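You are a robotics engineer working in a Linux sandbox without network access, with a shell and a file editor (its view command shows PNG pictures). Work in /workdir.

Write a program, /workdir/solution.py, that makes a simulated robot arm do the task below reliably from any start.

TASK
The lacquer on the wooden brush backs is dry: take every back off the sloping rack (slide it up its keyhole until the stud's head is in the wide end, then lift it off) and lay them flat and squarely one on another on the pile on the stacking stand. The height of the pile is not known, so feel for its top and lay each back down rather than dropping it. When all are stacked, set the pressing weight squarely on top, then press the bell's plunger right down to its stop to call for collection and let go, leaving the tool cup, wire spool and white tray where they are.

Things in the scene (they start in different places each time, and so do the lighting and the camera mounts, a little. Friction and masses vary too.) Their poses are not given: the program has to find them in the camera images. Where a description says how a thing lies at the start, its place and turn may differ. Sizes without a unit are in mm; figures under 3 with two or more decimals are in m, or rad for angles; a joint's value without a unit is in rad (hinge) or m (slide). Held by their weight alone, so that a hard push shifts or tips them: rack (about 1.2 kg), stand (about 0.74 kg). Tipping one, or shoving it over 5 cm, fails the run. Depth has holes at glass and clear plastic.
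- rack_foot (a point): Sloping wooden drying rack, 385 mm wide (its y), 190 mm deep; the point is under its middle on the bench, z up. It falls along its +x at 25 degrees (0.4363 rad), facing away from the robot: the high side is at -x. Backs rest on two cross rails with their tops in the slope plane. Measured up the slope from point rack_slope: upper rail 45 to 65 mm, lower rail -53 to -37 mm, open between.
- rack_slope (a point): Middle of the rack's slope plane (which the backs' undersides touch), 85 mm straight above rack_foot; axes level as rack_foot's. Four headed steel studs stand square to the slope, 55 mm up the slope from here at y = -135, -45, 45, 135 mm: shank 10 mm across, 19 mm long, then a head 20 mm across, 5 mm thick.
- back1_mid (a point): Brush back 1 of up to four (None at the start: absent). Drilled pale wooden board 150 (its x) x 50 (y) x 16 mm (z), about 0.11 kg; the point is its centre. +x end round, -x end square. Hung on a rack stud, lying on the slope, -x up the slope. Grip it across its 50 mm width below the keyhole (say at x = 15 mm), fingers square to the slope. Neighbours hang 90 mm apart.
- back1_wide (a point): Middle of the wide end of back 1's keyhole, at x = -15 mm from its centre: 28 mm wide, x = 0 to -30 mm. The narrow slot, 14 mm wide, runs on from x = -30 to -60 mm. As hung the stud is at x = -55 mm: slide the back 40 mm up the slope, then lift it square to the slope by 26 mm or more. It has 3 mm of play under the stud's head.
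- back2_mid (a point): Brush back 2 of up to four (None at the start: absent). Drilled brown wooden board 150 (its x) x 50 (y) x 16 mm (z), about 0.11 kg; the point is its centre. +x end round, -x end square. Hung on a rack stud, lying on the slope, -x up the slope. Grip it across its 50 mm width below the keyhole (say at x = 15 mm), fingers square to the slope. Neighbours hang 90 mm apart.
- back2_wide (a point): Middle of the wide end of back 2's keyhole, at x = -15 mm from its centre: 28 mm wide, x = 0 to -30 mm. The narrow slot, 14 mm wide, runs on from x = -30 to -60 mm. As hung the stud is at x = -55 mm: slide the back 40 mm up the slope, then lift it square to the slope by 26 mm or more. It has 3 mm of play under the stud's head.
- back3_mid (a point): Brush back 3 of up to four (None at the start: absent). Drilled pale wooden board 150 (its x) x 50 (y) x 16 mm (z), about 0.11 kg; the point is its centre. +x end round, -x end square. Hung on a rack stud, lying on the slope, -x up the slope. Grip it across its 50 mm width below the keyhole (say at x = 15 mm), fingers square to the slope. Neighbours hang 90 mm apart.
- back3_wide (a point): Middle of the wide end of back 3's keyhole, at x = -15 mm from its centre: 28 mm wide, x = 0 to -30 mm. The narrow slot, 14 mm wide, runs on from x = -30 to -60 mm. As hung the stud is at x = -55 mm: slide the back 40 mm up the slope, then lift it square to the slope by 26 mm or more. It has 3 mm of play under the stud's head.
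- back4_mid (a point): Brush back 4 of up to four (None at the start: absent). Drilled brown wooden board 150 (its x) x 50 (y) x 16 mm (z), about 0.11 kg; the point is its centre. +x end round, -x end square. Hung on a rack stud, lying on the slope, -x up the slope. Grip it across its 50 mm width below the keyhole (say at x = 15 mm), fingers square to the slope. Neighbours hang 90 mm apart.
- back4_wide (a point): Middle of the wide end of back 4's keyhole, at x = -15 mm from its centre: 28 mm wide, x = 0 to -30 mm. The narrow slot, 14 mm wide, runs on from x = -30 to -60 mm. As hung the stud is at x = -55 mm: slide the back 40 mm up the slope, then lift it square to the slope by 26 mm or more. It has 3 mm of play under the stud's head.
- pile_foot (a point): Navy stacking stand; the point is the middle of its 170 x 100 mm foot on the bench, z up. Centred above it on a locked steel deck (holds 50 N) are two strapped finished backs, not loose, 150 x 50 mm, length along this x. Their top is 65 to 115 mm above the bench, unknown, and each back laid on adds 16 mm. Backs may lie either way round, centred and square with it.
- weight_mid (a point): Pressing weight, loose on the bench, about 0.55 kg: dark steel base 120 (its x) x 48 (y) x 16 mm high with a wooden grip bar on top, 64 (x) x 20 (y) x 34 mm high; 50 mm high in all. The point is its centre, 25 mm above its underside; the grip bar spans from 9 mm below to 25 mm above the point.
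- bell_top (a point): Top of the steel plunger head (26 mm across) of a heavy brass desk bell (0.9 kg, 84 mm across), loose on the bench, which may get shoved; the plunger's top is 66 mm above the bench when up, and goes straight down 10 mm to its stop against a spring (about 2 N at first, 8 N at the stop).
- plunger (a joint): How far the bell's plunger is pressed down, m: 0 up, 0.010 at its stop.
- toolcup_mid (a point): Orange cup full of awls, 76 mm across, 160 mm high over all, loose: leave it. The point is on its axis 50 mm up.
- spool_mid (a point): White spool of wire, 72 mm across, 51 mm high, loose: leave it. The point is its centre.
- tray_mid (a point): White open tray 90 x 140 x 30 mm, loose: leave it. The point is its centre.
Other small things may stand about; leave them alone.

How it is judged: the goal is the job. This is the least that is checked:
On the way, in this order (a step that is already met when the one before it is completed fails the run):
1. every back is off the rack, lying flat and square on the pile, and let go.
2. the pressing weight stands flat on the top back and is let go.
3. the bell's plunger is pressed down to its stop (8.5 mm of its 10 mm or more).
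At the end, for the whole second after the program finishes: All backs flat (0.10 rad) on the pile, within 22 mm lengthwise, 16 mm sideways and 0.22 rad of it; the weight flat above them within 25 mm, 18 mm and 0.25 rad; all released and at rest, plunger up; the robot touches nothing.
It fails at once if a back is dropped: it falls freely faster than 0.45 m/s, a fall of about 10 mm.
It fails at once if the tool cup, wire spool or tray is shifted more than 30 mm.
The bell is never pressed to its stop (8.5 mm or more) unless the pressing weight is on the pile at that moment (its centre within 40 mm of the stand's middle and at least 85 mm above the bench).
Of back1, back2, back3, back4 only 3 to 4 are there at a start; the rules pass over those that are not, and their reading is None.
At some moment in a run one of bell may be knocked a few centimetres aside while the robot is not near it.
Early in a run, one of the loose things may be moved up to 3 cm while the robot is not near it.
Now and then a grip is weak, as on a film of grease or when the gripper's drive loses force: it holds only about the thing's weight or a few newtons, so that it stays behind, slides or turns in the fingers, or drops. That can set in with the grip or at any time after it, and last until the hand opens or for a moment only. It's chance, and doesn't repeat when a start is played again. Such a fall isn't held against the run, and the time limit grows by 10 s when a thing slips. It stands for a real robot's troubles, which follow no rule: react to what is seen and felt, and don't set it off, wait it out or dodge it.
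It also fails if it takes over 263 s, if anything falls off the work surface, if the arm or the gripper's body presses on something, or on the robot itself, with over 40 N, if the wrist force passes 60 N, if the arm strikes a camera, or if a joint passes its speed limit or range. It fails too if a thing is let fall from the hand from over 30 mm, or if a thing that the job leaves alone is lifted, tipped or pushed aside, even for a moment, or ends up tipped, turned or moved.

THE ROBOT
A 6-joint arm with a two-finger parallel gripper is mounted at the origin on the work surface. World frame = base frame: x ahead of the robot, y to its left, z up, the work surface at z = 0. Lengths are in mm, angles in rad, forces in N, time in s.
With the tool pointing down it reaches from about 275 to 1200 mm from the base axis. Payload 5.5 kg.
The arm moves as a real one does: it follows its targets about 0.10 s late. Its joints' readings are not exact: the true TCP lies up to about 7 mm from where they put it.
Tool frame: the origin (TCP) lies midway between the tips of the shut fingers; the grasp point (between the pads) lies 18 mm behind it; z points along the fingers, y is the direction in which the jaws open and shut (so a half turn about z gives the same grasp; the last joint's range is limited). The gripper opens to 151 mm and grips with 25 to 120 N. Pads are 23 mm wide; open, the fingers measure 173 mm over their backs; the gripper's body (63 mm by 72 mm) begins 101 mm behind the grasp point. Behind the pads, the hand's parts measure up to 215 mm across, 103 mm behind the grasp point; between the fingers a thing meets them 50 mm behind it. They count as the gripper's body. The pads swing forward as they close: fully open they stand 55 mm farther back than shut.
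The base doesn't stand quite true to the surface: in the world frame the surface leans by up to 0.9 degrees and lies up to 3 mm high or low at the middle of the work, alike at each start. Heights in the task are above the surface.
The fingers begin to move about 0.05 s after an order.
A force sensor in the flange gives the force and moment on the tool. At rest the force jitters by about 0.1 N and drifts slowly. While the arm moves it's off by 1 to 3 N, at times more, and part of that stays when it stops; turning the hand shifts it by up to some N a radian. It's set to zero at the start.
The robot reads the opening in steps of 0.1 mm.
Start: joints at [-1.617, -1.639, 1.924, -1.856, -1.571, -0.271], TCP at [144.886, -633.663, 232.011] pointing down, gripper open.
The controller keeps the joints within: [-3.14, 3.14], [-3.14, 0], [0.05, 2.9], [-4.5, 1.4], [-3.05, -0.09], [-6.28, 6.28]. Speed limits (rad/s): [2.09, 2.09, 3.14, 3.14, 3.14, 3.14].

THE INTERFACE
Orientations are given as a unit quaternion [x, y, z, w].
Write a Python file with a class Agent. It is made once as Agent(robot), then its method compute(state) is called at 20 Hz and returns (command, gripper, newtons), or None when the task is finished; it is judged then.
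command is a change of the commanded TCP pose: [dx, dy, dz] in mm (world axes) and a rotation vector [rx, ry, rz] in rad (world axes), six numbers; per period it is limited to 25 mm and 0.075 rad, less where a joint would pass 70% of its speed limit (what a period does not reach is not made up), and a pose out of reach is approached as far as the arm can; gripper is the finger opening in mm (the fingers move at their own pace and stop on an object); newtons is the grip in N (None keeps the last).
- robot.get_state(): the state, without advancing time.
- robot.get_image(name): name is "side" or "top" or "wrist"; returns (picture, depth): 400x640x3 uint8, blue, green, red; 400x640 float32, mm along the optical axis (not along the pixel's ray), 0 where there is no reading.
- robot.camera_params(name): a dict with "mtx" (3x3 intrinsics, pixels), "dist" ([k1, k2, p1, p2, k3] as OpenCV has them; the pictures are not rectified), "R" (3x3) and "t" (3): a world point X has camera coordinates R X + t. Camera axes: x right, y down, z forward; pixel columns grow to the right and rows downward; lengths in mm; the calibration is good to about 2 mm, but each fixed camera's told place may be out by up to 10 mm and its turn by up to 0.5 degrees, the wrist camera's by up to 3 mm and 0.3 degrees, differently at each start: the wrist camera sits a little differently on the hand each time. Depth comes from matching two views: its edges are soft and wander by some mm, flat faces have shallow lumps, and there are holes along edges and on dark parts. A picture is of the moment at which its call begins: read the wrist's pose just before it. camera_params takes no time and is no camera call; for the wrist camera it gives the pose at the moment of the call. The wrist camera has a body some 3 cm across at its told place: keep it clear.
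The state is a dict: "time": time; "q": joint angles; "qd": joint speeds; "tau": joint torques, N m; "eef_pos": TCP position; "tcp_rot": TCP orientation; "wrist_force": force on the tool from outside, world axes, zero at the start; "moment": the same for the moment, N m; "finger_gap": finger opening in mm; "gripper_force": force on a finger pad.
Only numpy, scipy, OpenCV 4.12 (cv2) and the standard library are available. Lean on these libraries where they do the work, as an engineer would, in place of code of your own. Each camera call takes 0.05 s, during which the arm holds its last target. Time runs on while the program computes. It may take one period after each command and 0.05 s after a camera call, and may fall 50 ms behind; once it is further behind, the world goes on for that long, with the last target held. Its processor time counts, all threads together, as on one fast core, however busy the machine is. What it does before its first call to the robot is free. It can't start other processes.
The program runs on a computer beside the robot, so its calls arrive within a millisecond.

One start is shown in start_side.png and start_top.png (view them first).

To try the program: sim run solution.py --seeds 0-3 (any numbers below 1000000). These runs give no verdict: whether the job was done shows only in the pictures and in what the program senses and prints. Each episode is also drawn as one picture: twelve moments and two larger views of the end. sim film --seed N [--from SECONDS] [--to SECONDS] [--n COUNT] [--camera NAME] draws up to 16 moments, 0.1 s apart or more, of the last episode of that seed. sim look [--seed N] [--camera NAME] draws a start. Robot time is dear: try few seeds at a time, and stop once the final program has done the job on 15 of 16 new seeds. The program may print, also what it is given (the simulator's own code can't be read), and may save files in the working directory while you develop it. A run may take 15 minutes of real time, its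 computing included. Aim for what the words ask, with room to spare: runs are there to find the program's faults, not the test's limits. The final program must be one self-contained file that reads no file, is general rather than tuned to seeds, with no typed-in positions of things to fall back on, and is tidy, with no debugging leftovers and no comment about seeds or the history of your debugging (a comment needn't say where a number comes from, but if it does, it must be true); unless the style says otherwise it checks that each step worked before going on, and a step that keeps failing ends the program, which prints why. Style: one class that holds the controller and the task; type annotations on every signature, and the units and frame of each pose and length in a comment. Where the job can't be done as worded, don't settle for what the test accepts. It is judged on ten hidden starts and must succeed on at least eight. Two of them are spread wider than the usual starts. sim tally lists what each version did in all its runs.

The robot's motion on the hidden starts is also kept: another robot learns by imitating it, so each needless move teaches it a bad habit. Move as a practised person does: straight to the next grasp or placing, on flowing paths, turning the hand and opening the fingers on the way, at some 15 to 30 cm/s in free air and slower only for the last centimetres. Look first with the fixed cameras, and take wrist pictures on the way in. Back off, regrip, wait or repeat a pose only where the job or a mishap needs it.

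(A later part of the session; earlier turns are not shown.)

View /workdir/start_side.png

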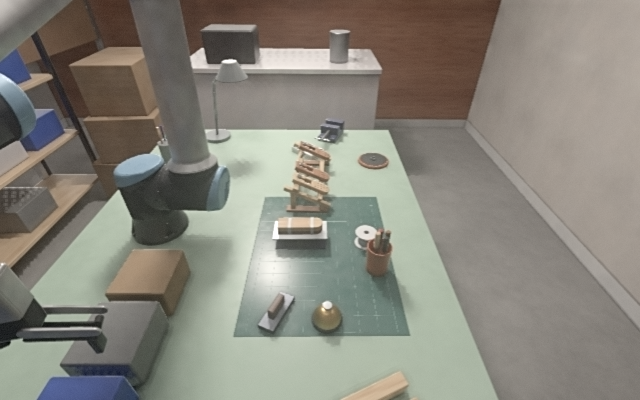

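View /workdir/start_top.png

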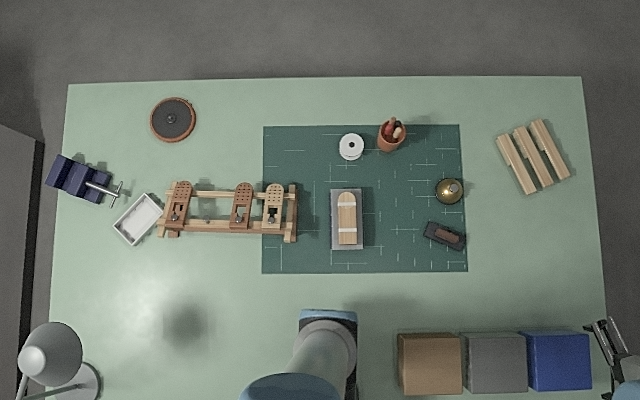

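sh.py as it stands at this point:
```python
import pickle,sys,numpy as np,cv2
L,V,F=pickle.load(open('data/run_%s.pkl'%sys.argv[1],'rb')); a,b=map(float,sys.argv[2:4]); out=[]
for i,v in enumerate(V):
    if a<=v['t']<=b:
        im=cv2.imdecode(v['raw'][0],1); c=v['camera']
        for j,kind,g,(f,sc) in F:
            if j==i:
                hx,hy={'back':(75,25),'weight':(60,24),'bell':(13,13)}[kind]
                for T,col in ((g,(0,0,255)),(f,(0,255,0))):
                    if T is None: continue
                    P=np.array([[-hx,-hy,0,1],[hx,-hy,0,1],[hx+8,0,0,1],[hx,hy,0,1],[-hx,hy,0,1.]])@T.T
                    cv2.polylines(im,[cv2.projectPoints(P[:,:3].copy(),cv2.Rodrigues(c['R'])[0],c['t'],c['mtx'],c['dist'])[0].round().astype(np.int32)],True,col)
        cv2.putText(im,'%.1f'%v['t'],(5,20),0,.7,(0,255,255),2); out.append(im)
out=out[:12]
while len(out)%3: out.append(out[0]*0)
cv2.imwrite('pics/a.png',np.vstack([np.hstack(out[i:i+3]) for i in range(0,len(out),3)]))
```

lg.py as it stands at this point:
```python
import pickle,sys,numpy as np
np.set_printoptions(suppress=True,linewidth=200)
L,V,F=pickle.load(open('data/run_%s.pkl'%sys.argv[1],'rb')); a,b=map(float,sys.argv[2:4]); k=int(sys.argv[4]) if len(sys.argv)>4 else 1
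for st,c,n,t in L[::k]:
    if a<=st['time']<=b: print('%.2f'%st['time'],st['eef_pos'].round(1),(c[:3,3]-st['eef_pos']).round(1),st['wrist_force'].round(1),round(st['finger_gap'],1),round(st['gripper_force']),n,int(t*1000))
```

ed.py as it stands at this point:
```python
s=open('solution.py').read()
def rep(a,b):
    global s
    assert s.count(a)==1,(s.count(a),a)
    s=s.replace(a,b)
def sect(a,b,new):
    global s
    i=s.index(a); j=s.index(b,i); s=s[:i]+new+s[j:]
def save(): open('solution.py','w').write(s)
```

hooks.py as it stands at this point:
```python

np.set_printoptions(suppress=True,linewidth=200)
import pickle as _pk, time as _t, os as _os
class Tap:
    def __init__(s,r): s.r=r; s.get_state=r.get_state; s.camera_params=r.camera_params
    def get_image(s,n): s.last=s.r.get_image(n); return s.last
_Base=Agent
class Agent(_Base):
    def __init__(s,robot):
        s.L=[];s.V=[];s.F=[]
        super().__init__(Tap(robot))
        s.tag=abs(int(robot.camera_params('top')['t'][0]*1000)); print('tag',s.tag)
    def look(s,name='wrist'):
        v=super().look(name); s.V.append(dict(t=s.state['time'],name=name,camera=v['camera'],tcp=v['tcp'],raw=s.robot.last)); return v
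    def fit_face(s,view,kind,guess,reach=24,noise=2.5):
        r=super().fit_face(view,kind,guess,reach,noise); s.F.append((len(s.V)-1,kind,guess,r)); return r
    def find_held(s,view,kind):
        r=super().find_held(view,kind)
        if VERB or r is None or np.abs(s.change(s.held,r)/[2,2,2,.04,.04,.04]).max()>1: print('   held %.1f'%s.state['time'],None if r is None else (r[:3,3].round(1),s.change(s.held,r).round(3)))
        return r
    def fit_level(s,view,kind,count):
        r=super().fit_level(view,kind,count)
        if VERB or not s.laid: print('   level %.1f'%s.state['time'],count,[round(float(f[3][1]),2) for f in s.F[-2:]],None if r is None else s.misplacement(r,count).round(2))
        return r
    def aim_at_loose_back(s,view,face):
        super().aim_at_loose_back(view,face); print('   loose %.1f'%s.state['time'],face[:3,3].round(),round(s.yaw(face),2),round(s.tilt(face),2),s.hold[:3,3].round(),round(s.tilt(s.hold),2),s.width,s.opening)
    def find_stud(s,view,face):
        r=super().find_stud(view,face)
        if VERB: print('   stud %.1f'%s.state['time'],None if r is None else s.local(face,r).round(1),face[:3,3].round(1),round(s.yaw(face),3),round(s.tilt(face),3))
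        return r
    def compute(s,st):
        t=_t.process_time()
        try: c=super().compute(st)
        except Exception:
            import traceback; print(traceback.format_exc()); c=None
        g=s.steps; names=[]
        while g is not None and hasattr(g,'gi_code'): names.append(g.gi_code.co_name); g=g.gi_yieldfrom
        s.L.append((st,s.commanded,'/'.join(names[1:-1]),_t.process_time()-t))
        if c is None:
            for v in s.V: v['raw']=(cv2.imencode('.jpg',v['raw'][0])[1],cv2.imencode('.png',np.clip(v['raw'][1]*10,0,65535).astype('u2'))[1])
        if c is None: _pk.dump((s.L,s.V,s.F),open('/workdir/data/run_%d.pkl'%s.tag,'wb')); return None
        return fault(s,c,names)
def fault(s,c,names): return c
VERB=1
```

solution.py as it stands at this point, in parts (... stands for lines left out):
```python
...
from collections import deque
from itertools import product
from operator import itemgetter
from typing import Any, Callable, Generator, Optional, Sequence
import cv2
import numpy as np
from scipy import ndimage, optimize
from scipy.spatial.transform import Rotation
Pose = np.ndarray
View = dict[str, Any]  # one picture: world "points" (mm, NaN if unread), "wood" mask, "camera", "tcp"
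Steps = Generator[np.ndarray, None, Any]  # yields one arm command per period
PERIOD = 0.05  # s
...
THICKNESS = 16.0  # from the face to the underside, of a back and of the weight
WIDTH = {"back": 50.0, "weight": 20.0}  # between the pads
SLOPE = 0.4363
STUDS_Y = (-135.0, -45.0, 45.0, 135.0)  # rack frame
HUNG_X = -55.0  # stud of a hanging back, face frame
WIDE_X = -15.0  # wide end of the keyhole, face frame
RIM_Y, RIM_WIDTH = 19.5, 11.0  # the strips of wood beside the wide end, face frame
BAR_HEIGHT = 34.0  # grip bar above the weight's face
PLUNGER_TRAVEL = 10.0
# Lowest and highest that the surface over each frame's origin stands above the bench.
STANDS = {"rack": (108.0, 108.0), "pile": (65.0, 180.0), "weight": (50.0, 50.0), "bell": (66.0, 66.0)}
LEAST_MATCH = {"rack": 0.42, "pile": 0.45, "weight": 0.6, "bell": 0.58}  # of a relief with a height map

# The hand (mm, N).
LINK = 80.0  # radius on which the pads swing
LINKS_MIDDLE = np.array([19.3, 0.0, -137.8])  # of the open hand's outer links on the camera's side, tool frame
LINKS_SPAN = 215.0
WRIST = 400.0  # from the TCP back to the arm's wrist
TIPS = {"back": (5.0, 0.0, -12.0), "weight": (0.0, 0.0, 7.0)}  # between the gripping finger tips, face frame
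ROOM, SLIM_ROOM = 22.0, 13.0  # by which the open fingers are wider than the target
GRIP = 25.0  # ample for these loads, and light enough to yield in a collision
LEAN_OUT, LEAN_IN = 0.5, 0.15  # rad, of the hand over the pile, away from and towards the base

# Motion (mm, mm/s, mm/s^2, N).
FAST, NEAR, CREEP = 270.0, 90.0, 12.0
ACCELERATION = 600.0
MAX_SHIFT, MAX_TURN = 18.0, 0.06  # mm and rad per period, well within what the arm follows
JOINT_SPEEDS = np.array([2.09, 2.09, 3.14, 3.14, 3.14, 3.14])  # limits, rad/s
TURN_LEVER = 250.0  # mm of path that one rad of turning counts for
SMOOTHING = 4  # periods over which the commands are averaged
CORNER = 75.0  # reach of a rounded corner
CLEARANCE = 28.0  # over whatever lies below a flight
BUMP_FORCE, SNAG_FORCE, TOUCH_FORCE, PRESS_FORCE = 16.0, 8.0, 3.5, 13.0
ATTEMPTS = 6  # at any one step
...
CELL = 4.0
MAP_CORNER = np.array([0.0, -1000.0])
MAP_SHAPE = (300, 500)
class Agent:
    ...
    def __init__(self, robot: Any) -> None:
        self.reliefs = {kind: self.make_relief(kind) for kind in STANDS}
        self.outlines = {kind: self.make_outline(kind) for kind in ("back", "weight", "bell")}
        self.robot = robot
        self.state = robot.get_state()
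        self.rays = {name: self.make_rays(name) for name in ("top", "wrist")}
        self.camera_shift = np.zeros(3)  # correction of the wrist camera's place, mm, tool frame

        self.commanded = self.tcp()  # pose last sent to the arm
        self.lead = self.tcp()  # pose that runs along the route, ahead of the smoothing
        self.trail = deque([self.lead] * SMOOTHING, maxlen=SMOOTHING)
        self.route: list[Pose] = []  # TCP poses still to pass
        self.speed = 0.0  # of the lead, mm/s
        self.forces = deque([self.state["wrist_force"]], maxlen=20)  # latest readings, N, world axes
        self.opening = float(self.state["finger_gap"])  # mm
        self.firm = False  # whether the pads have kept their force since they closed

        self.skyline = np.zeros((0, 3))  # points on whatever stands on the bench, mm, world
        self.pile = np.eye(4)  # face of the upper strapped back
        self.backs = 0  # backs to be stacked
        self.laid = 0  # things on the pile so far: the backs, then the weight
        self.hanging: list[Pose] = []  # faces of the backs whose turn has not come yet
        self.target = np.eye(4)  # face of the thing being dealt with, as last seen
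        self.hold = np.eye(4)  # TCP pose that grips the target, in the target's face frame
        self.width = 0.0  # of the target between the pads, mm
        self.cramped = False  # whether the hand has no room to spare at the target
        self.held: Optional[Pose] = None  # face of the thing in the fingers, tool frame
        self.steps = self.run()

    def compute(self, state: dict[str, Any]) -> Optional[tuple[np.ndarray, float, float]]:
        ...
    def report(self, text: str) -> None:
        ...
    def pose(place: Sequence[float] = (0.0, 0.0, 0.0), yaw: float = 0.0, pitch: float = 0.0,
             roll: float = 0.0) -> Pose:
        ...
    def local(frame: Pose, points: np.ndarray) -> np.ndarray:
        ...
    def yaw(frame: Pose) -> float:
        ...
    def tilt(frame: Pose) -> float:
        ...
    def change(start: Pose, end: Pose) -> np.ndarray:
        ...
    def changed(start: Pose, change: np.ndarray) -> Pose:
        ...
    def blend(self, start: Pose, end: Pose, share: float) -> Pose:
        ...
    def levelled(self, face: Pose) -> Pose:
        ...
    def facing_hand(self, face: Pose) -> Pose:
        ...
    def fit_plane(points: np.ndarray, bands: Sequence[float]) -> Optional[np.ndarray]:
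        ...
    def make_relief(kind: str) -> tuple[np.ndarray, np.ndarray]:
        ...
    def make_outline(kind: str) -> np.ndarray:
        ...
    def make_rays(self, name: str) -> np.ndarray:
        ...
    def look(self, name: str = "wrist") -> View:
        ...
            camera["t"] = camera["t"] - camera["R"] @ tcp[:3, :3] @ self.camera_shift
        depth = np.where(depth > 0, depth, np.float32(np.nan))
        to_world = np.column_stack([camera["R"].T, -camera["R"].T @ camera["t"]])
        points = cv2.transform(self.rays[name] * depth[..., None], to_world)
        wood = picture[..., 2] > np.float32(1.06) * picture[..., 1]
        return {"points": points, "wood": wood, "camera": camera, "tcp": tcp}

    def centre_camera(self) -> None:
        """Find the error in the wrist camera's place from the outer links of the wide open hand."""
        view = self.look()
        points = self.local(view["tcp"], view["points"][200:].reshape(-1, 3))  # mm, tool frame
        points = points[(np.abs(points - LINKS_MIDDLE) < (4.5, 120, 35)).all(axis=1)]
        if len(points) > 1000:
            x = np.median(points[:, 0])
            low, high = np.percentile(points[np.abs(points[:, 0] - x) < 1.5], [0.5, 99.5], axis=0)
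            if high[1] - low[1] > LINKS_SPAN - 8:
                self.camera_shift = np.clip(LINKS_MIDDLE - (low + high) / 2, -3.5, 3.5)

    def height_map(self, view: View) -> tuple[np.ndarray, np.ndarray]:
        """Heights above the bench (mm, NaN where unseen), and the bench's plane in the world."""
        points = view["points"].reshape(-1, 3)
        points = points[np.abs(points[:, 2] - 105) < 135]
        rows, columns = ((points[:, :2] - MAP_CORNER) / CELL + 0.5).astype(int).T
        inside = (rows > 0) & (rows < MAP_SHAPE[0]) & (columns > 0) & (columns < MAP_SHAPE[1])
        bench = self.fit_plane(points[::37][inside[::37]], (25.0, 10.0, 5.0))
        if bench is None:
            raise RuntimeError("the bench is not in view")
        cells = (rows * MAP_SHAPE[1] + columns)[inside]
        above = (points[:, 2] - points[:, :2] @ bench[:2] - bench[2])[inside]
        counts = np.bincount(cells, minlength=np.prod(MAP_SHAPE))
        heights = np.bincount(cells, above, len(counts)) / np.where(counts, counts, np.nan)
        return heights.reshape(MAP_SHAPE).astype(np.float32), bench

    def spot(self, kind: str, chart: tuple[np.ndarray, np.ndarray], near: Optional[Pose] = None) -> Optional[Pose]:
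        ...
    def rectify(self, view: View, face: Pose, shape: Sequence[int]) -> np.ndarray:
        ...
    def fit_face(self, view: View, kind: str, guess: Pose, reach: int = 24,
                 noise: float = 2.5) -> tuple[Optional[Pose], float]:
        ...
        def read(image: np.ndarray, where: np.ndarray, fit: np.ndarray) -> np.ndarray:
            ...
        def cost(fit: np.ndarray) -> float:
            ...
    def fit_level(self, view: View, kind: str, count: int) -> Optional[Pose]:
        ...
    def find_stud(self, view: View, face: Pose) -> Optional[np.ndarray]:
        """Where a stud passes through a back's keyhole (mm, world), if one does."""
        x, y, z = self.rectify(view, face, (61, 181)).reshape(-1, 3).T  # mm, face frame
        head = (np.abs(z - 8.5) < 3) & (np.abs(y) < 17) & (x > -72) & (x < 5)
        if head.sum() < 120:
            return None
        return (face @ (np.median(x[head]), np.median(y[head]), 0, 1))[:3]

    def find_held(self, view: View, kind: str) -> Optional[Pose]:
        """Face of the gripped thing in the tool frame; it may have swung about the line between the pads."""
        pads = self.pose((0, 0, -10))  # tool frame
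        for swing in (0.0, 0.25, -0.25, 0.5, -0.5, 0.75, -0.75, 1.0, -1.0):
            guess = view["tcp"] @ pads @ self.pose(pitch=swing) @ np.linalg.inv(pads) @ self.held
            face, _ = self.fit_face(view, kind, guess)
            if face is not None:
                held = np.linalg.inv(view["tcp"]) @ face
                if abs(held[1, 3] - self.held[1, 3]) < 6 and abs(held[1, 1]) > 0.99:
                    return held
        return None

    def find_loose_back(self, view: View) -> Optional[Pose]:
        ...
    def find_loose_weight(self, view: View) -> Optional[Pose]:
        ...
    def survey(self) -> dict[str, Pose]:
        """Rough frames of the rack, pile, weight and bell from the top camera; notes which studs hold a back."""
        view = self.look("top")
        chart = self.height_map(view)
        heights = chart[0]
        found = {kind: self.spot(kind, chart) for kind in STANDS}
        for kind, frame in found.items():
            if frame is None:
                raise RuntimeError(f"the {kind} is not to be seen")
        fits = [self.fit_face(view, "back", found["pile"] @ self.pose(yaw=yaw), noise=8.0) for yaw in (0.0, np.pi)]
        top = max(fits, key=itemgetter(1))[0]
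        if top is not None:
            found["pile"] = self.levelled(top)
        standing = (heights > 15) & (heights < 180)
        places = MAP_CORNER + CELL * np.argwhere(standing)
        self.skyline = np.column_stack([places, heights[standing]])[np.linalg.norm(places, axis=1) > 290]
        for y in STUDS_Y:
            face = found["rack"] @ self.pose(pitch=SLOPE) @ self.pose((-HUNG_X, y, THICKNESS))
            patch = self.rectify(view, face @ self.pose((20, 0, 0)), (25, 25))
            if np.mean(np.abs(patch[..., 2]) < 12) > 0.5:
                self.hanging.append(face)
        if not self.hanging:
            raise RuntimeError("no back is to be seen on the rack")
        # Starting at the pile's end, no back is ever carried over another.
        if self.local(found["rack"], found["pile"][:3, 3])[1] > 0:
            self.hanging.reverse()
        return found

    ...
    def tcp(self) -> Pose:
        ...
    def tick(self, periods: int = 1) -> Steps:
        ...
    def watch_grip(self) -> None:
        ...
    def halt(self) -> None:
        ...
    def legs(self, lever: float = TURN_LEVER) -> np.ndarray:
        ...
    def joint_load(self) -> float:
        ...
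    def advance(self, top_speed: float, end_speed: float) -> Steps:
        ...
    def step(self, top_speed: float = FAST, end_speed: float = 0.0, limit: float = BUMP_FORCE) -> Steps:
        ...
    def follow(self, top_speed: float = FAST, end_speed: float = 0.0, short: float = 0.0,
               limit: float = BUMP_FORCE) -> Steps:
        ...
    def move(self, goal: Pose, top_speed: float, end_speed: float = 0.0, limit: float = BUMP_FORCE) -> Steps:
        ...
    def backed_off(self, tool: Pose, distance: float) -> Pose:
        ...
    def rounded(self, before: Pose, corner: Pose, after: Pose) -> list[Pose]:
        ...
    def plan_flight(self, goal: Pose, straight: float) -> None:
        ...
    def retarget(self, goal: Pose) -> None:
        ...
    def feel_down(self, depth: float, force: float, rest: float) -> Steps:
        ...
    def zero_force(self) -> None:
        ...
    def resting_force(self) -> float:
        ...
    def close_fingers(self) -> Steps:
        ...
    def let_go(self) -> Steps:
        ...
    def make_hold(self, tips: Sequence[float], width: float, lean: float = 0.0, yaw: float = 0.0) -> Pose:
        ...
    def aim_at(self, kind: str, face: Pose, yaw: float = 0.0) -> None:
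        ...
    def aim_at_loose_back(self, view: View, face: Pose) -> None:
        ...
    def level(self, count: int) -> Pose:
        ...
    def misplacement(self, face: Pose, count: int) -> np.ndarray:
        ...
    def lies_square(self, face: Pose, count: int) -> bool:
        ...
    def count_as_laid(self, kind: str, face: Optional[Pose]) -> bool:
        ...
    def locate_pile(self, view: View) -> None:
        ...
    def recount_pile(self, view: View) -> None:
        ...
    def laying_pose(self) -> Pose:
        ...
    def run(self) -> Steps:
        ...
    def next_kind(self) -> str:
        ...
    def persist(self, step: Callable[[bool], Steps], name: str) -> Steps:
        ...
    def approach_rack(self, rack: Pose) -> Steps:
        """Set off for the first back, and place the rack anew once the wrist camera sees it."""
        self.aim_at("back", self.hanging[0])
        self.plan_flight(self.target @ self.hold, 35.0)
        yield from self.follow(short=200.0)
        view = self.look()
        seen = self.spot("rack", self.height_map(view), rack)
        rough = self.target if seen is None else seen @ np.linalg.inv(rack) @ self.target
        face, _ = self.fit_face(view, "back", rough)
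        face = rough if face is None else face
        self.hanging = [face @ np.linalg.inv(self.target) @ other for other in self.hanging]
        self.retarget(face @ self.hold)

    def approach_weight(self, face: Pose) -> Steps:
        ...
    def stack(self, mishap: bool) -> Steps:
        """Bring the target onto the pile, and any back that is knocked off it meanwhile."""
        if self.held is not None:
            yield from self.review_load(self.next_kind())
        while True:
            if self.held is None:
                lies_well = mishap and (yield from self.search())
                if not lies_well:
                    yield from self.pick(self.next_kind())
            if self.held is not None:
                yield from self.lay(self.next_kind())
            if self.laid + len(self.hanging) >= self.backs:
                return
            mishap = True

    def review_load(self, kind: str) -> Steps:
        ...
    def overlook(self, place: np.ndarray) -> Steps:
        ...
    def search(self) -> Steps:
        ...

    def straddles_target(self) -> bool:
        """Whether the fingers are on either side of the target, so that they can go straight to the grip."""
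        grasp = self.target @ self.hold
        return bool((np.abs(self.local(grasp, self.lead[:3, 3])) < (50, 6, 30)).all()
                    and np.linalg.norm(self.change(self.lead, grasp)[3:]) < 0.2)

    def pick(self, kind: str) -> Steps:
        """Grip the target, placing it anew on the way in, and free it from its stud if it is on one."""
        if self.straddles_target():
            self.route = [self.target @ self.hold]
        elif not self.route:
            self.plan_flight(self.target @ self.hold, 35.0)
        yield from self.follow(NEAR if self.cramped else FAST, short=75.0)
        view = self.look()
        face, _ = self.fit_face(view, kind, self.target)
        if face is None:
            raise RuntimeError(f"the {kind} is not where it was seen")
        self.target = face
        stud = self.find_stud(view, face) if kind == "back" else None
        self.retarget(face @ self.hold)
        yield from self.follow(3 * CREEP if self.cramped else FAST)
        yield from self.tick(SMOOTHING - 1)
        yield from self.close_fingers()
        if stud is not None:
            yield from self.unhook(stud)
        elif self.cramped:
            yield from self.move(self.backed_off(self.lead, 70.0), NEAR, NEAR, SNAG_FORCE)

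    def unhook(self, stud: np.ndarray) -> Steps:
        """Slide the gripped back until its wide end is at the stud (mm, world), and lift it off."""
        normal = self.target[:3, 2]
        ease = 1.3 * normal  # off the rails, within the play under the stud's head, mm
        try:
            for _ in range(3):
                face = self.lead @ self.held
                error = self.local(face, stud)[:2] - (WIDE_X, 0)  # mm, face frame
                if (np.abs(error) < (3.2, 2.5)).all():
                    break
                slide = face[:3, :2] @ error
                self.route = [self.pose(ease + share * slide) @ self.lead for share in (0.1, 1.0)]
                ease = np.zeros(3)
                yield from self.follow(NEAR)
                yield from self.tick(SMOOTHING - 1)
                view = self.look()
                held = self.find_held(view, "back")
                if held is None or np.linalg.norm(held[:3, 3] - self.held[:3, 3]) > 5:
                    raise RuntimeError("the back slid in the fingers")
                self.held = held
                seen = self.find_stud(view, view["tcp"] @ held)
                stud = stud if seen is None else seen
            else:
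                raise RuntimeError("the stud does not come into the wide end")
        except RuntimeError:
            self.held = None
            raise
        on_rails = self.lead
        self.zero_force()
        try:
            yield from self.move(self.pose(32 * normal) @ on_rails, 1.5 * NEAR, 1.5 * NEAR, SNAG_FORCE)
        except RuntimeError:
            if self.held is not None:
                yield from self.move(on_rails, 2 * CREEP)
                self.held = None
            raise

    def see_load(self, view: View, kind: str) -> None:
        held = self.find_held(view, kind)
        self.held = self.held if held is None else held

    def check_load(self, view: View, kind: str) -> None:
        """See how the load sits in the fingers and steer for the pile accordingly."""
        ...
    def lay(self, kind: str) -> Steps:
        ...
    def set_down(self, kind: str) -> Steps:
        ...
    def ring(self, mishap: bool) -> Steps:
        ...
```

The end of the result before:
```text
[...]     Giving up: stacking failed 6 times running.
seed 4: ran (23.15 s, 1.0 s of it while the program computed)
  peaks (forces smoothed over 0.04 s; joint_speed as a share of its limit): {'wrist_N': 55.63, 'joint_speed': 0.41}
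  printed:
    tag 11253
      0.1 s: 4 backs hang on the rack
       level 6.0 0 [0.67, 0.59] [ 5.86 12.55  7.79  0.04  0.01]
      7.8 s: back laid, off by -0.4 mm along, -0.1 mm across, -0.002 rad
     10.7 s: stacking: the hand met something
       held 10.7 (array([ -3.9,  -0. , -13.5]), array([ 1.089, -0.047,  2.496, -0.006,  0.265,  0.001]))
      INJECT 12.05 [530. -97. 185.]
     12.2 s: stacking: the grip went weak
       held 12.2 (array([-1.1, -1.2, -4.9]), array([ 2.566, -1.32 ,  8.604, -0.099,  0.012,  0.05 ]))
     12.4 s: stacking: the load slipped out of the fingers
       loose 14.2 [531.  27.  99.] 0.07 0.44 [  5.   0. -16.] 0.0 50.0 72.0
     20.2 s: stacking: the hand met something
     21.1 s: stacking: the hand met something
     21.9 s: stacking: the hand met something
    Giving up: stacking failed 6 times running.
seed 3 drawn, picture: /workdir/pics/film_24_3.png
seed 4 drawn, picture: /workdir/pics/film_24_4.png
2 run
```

```bash
cd /workdir; python3 sh.py 11253 9 22; python3 lg.py 11253 9.6 11 ; python3 lg.py 11253 18.6 20.4 2
```

View /workdir/pics/a.png

```text
9.60 [569.8  79.9  91.5] [-3.1  0.5 -7.1] [ 3.5 -1.  -0.7] 72.0 0 persist/stack/pick 0
9.65 [568.5  80.2  88.4] [-2.1  0.3 -4.8] [ 3.8 -1.3 -0.5] 72.0 0 persist/stack/pick 1
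9.70 [567.3  80.3  86. ] [-1.1  0.2 -2.8] [ 3.2 -1.2 -0.7] 72.0 0 persist/stack/pick 0
9.75 [566.6  80.5  84.5] [-0.4  0.1 -1.2] [ 3.6 -1.1 -0.6] 72.0 0 persist/stack/pick/close_fingers 0
9.80 [566.2  80.5  83.7] [-0.   0.  -0.4] [ 3.8 -1.5 -0.5] 72.0 0 persist/stack/pick/close_fingers 0
9.85 [566.1  80.5  83.3] [ 0.1 -0.  -0.1] [ 3.7 -1.5 -0.7] 65.7 0 persist/stack/pick/close_fingers 0
9.90 [566.1  80.5  83.3] [ 0.1 -0.   0. ] [ 3.5 -1.4 -0.6] 57.7 0 persist/stack/pick/close_fingers 0
9.95 [566.2  80.5  83.2] [ 0. -0.  0.] [5.8 2.8 3.6] 49.8 4 persist/stack/pick/close_fingers 2
10.00 [566.3  80.5  83.4] [ 0.2 -0.   0.5] [ 3.6 -1.3  2.1] 49.0 27 persist/stack/lay/step/advance 3
10.05 [566.3  80.5  83.4] [ 0.9 -0.1  2.1] [ 3.7 -1.1  1.3] 49.0 27 persist/stack/lay/step/advance 0
10.10 [566.3  80.5  83.6] [ 2.4 -0.4  5. ] [ 3.7 -0.9 -2.1] 49.0 27 persist/stack/lay/step/advance 0
10.15 [566.6  80.5  84.4] [ 4.1 -0.8  8.8] [ 2.9 -1.2 -2.2] 49.0 27 persist/stack/lay/step/advance 0
10.20 [567.4  80.3  86.3] [ 6.  -1.3 13. ] [ 3.  -0.1 -3. ] 49.0 27 persist/stack/lay/step/advance 2
10.25 [568.6  80.1  89.4] [ 7.8 -2.2 17.3] [  1.2  -0.2 -10.2] 49.0 27 persist/stack/lay/step/advance 0
10.30 [570.5  79.6  94. ] [ 9.2 -3.9 21.5] [  1.3  -0.2 -11. ] 49.0 27 persist/stack/lay/step/advance 0
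10.35 [573.1  78.8 100.1] [ 9.6 -6.9 25.2] [  1.7   0.5 -13.6] 48.9 27 persist/stack/lay/step/advance 0
10.40 [576.2  77.4 107.5] [ 0.8 -0.5  1.6] [  3.1   3.1 -19.3] 48.9 29 persist/stack/lay/step 0
10.45 [579.   75.  115.3] [-2.9  2.7 -9.4] [ 2.3 -3.4 -7.7] 48.9 29 persist/stack/lay/step 0
10.50 [580.9  74.5 116.1] [ -4.8   3.4 -10.9] [ 8.7 -7.   0.7] 48.9 30 persist/stack/lay/step 0
10.55 [578.7  76.2 110.8] [-2.6  1.9 -6.2] [  4.4  -0.1 -15.6] 48.9 29 persist/stack/lay/step 0
10.60 [576.1  77.4 106.6] [ 0.   0.6 -2.1] [  3.4  -1.1 -16.4] 48.9 29 persist/stack/lay/step 0
10.65 [575.4  77.9 104.7] [ 0.7  0.1 -0.2] [  3.1  -2.3 -11.7] 48.9 29 persist/stack/lay/step 0
10.70 [575.5  78.1 104.1] [ 0.8 -0.   0.8] [  3.8  -2.  -10.5] 48.9 29 persist/stack/lay/step/advance 62
10.80 [575.6  78.1 104. ] [ 1.1 -0.1  1.9] [  3.5  -2.3 -10.2] 48.9 29 persist/stack/lay/step/advance 0
10.85 [575.7  78.1 104.1] [ 1.9 -0.3  3.8] [  3.1  -1.  -11.1] 48.9 29 persist/stack/lay/step/advance 1
10.90 [575.9  78.2 104.6] [ 3.3 -0.6  6.7] [  2.9   0.2 -12.2] 48.9 29 persist/stack/lay/step/advance 0
10.95 [576.4  78.1 105.8] [ 4.9 -1.  10.3] [  3.4   0.3 -13.4] 48.9 29 persist/stack/lay/step/advance 0
11.00 [577.3  78.  108.1] [ 6.7 -1.5 14.2] [  2.8   0.1 -14.9] 48.9 29 persist/stack/lay/step/advance 2
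18.60 [504.1  28.7 124.5] [ 6.7 -4.7 17. ] [ 3.8 -0.1 -2.6] 49.0 27 persist/stack/lay/step/advance 2
18.70 [508.8  26.1 136. ] [  4.2 -17.7  18.4] [ 4.5  1.6 -2.7] 49.0 27 persist/stack/lay/step/advance 0
18.80 [512.4  15.3 148.7] [ -1.9 -31.2  12.6] [ 5.7  1.1 -2.3] 49.0 27 persist/stack/lay/step/advance 0
18.90 [512.1  -5.4 158.2] [ -6.8 -36.8   5.1] [ 4.5 -0.4 -0.1] 49.0 27 persist/stack/lay/step/advance 1
19.00 [508.  -30.8 162.4] [ -8.8 -37.7   1.1] [ 4.6  0.  -0.1] 49.0 27 persist/stack/lay/step/advance 1
19.10 [502.2 -57.  163.4] [ -9.1 -37.8   0.1] [ 4.9 -0.3 -1.5] 49.0 27 persist/stack/lay/follow/step/advance 127
19.25 [495.1 -86.2 163.5] [ -7.9 -34.3  -0.2] [ 5.1  2.2 -1.9] 49.0 27 persist/stack/lay/follow/step/advance 0
19.35 [ 489.9 -109.5  163.3] [ -8.2 -34.6  -1.6] [ 4.1  0.4 -0.3] 49.0 27 persist/stack/lay/follow/step/advance 2
19.45 [ 484.2 -133.7  162.4] [ -7.3 -30.5  -4.9] [ 2.2 -0.1 -1.5] 49.0 27 persist/stack/lay/follow/step/advance 0
19.55 [ 479.1 -155.4  159.4] [ -5.8 -24.5  -9.5] [ 3.5 -0.9 -1. ] 49.0 27 persist/stack/lay/follow/step/advance 0
19.65 [ 475.  -173.1  153.2] [ -4.  -16.7 -13.8] [ 3.5 -1.6 -0.6] 49.0 27 persist/stack/lay/follow/step/advance 0
19.80 [ 470.9 -188.3  140.6] [ -0.9  -5.6 -10.8] [ 2.8 -0.2 -1.5] 49.0 27 persist/stack/lay/follow/step/advance 2
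19.90 [ 470.3 -192.4  133.7] [ -0.6  -2.5 -11. ] [ 4.6 -1.1  0.2] 49.0 27 persist/stack/lay/follow/step/advance 2
20.00 [ 472.2 -195.7  129. ] [-1.7  1.7  2.8] [ 2.9 11.1 67.6] 49.1 59 persist/stack/lay/follow/step 0
20.10 [ 471.6 -195.   131.4] [-1.3  1.2  1.9] [6.4 0.  3.2] 49.0 29 persist/stack/lay/follow/step 1
20.20 [ 470.8 -194.1  133. ] [-0.5  0.3  0.3] [ 5.2 -0.7  0.2] 49.0 27 persist/stack/lay/follow/step 0
20.35 [ 470.3 -193.8  133.3] [-0.1 -0.   1.5] [ 4.8 -0.8 -0.8] 49.0 27 persist/stack/lay/follow/step/advance 2
```

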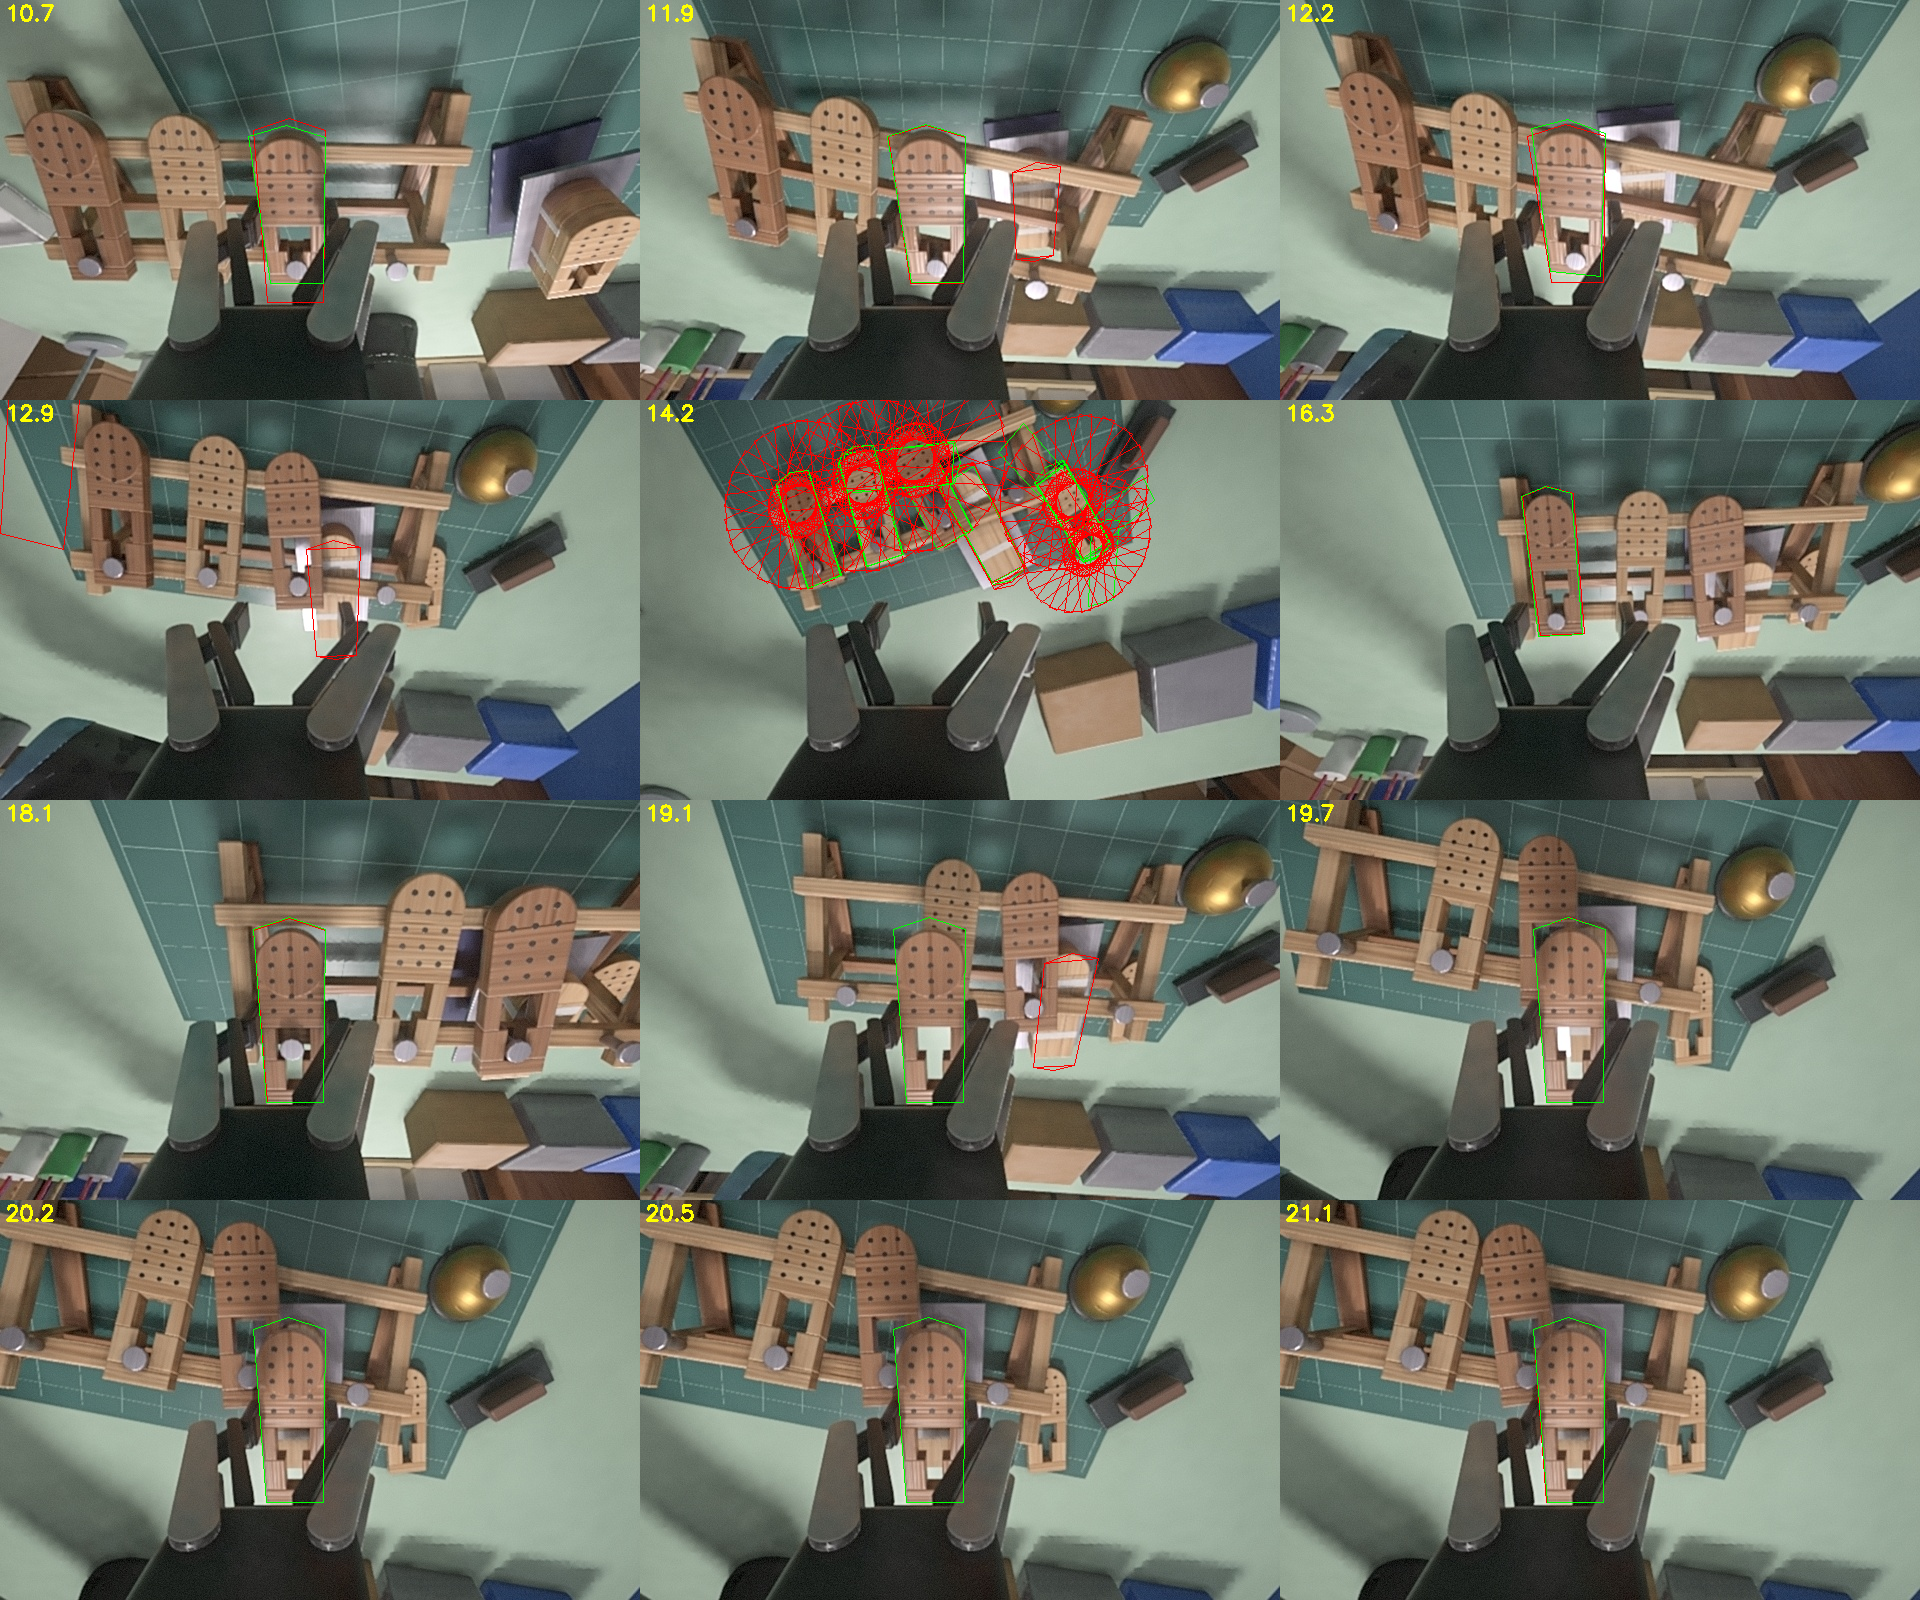

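```bash
cd /workdir; python3 - <<'E'
from ed import *
sect("    def centre_camera(","    def height_map(",'''    def centre_camera(self) -> None:
        """Find the error in the wrist camera's place from the outer links of the wide open hand."""
        view = self.look()
        x, y, z = self.local(view["tcp"], view["points"][200:].reshape(-1, 3)).T  # mm, tool frame
        links = (np.abs(x - LINKS_X) < 5) & (np.abs(y) < 120) & (np.abs(z + 125) < 45)
        if links.sum() > 1000:
            error = np.median(x[links]) - LINKS_X, np.percentile(y[links], [0.5, 99.5]).mean()
            self.camera_shift[:2] = -np.clip(error, -3.0, 3.0)

''')
sect("LINKS_MIDDLE =","WRIST =","LINKS_X = 19.3  # face of the outer finger links on the camera's side, tool frame\n")
rep('"back": (5.0, 0.0','"back": (7.0, 0.0')
rep('''(mm, world), if one does."""''','''(mm, world), if its whole head is in view."""''')
rep("head.sum() < 120","not 220 < head.sum() < 450")
rep("        self.target = np.eye(4)","        self.studs = np.zeros((0, 3))  # where they cross the faces of hanging backs, mm, world\n        self.target = np.eye(4)")
rep('''            patch = self.rectify''','''            self.studs = np.vstack([self.studs, (face @ (HUNG_X, 0, 0, 1))[:3]])
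            patch = self.rectify''')
rep('''        self.hanging = [face @ np.linalg.inv(self.target) @ other for other in self.hanging]
''','''        correction = face @ np.linalg.inv(self.target)
        self.hanging = [correction @ other for other in self.hanging]
        self.studs = self.studs @ correction[:3, :3].T + correction[:3, 3]
''')
rep('''    def find_held(''','''    def hooking_stud(self, view: View, face: Pose, untouched: bool) -> Optional[np.ndarray]:
        """The stud (mm, world) that a back hangs on, if any. One that a finger hides is known from the rack."""
        stud = (face @ (HUNG_X, 0, 0, 1))[:3] if untouched else self.find_stud(view, face)
        offsets = np.abs(self.local(face, self.studs) - (-30, 0, 0))  # from the middle of the keyhole, mm
        nearest = offsets.sum(axis=1).argmin()
        if stud is not None:
            self.studs[nearest] = stud
        elif (offsets[nearest] > (42, 18, 10)).any():
            return None
        return self.studs[nearest]

    def find_held(''')
rep('self.find_stud(view, face) if kind == "back" else None','self.hooking_stud(view, face, untouched) if kind == "back" else None')
rep("def pick(self, kind: str)","def pick(self, kind: str, untouched: bool)")
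rep("self.pick(self.next_kind())","self.pick(self.next_kind(), not mishap)")
rep("else FAST, short=75.0)","else FAST, short=62.0)")
rep('''            yield from self.unhook(stud)
        elif self.cramped:
            yield from self.move(self.backed_off(self.lead, 70.0), NEAR, NEAR, SNAG_FORCE)
''','''            yield from self.unhook(stud)
            yield from self.lift(self.pose(32 * face[:3, 2]) @ self.lead)
        elif kind == "back":
            yield from self.lift(self.backed_off(self.lead, 70.0 if self.cramped else 30.0))
''')
rep('(mm, world), and lift it off."""','(mm, world)."""')
rep('''        normal = self.target[:3, 2]
        ease = 1.3 * normal ''','''        ease = 1.3 * self.target[:3, 2] ''')
sect("        on_rails = self.lead","    def see_load(",'''
    def lift(self, goal: Pose) -> Steps:
        """Lift the gripped back to a TCP pose; if it snags or the grip fails, put it down again."""
        start = self.lead
        self.zero_force()
        try:
            yield from self.move(goal, 1.5 * NEAR, 1.5 * NEAR, SNAG_FORCE)
        except RuntimeError:
            try:
                if self.held is not None:
                    yield from self.move(start, 2 * CREEP)
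            finally:
                self.held = None
            raise

''')
save()
h=open('hooks.py').read()
h=h.replace("if VERB: print('   stud","if VERB or r is None or np.abs(s.local(face,r)-(-15,0,0)).max()>1.6: print('   stud")
open('hooks.py','w').write(h)
E
(cat solution.py hooks.py inj.py; echo "PLAN={1:(130,56,4),2:(75,56,4),3:(30,51,3),4:(110,26,4)}") > dev.py; sim run dev.py --seeds 3-4
```

```text
seed 3: ran (66.78 s, 1.93 s of it while the program computed)
  peaks (forces smoothed over 0.04 s; joint_speed as a share of its limit): {'wrist_N': 23.66, 'joint_speed': 0.36}
  printed:
    tag 5620
      0.1 s: 4 backs hang on the rack
       level 6.2 0 [0.66, 0.58] [ 4.02  7.16  2.4  -0.    0.01]
      8.2 s: back laid, off by +0.3 mm along, -0.3 mm across, -0.006 rad
      INJECT 12.55 [456.  13. 164.]
     12.7 s: stacking: the grip went weak
       held 12.7 (array([ -5.3,  -0.9, -10.5]), array([ 0.799, -0.513,  5.156,  0.003, -0.   ,  0.005]))
     12.9 s: stacking: the load slipped out of the fingers
       loose 14.7 [431. -14.  30.] 0.21 0.09 [-15. -20. -12.] 0.0 11.0 24.0
       stud 17.3 None [432.1 -12.6  30. ] 0.205 0.082
     22.1 s: back laid, off by +1.0 mm along, -1.2 mm across, +0.025 rad
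      INJECT 27.43 [450. -35. 164.]
     27.5 s: stacking: the grip went weak
       held 27.5 (array([ -6.2,  -0.2, -10.7]), array([ 0.173,  0.018,  4.913,  0.   , -0.   , -0.003]))
     27.8 s: stacking: the load slipped out of the fingers
       loose 29.6 [467.  22.  26.] -0.01 0.01 [-15. -20. -12.] 0.0 11.0 24.0
       stud 32.8 None [468.2  23.6  26. ] -0.016 0.002
     37.9 s: back laid, off by +0.6 mm along, -1.1 mm across, +0.021 rad
      INJECT 43.96 [447. -75. 167.]
     44.1 s: stacking: the grip went weak
       held 44.1 (array([ -6.6,  -0.6, -10.9]), array([-0.17 , -0.282,  4.693, -0.004, -0.   ,  0.004]))
     44.4 s: stacking: the load slipped out of the fingers
       loose 46.1 [439. -91. 155.] -0.1 0.01 [  7.   0. -16.] 0.0 50.0 72.0
       stud 47.3 None [438.9 -91.4 154.3] -0.104 0.006
     50.1 s: back laid, off by +0.7 mm along, +0.1 mm across, -0.011 rad
      INJECT 53.98 [ 517. -178.  206.]
     54.1 s: stacking: the grip went weak
       held 54.1 (array([-0.3,  0.2, 12.7]), array([-0.225,  0.472,  5.814,  0.002, -0.002, -0.008]))
     54.4 s: stacking: the load slipped out of the fingers
     61.0 s: weight laid, off by +1.0 mm along, -0.4 mm across, +0.006 rad
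     65.3 s: bell pressed to its stop, 14.1 mm below its seen top, against 7.3 N
seed 4: ran (27.71 s, 0.26 s of it while the program computed)
  peaks (forces smoothed over 0.04 s; joint_speed as a share of its limit): {'wrist_N': 19.8, 'joint_speed': 0.41}
  printed:
    tag 11253
      0.2 s: 4 backs hang on the rack
      5.4 s: stacking: the grip went weak
       stud 5.8 [-53.7   1.   -0. ] [556.4  -9.5 103. ] -0.139 0.435
       stud 7.5 [-17.1  -0.6   0. ] [523.7  -3.7 119.5] -0.137 0.435
       level 8.4 0 [0.67, 0.58] [ 6.51 11.91 11.19  0.05  0.  ]
     10.4 s: back laid, off by +0.3 mm along, -0.5 mm across, +0.003 rad
     13.0 s: stacking: the grip went weak
       stud 13.4 [-53.8  -0.3   0. ] [570.5  80.8 103.4] -0.148 0.432
     14.4 s: stacking: the grip went weak
       stud 14.8 [-52.9   0.3   0. ] [570.5  81.  103.5] -0.146 0.432
       stud 16.2 [-17.4  -1.7  -0. ] [538.5  86.1 119.6] -0.144 0.433
      INJECT 17.51 [508. -87. 164.]
     17.6 s: stacking: the grip went weak
       held 17.6 (array([ -5.5,  -0.5, -10. ]), array([ 0.675, -0.499,  5.718, -0.002, -0.   ,  0.007]))
     17.9 s: stacking: the load slipped out of the fingers
       loose 19.7 [499. -93.  23.] -0.46 0.22 [-15. -20. -12.] 0.0 11.0 24.0
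       stud 22.4 None [499.9 -92.3  24.4] -0.461 0.205
     23.2 s: stacking: the hand met something
       stud 25.5 None [499.9 -92.3  24.3] -0.455 0.203
     26.4 s: stacking: the hand met something
    Giving up: stacking failed 6 times running.
seed 3 drawn, picture: /workdir/pics/film_26_3.png
seed 4 drawn, picture: /workdir/pics/film_26_4.png
2 run
```

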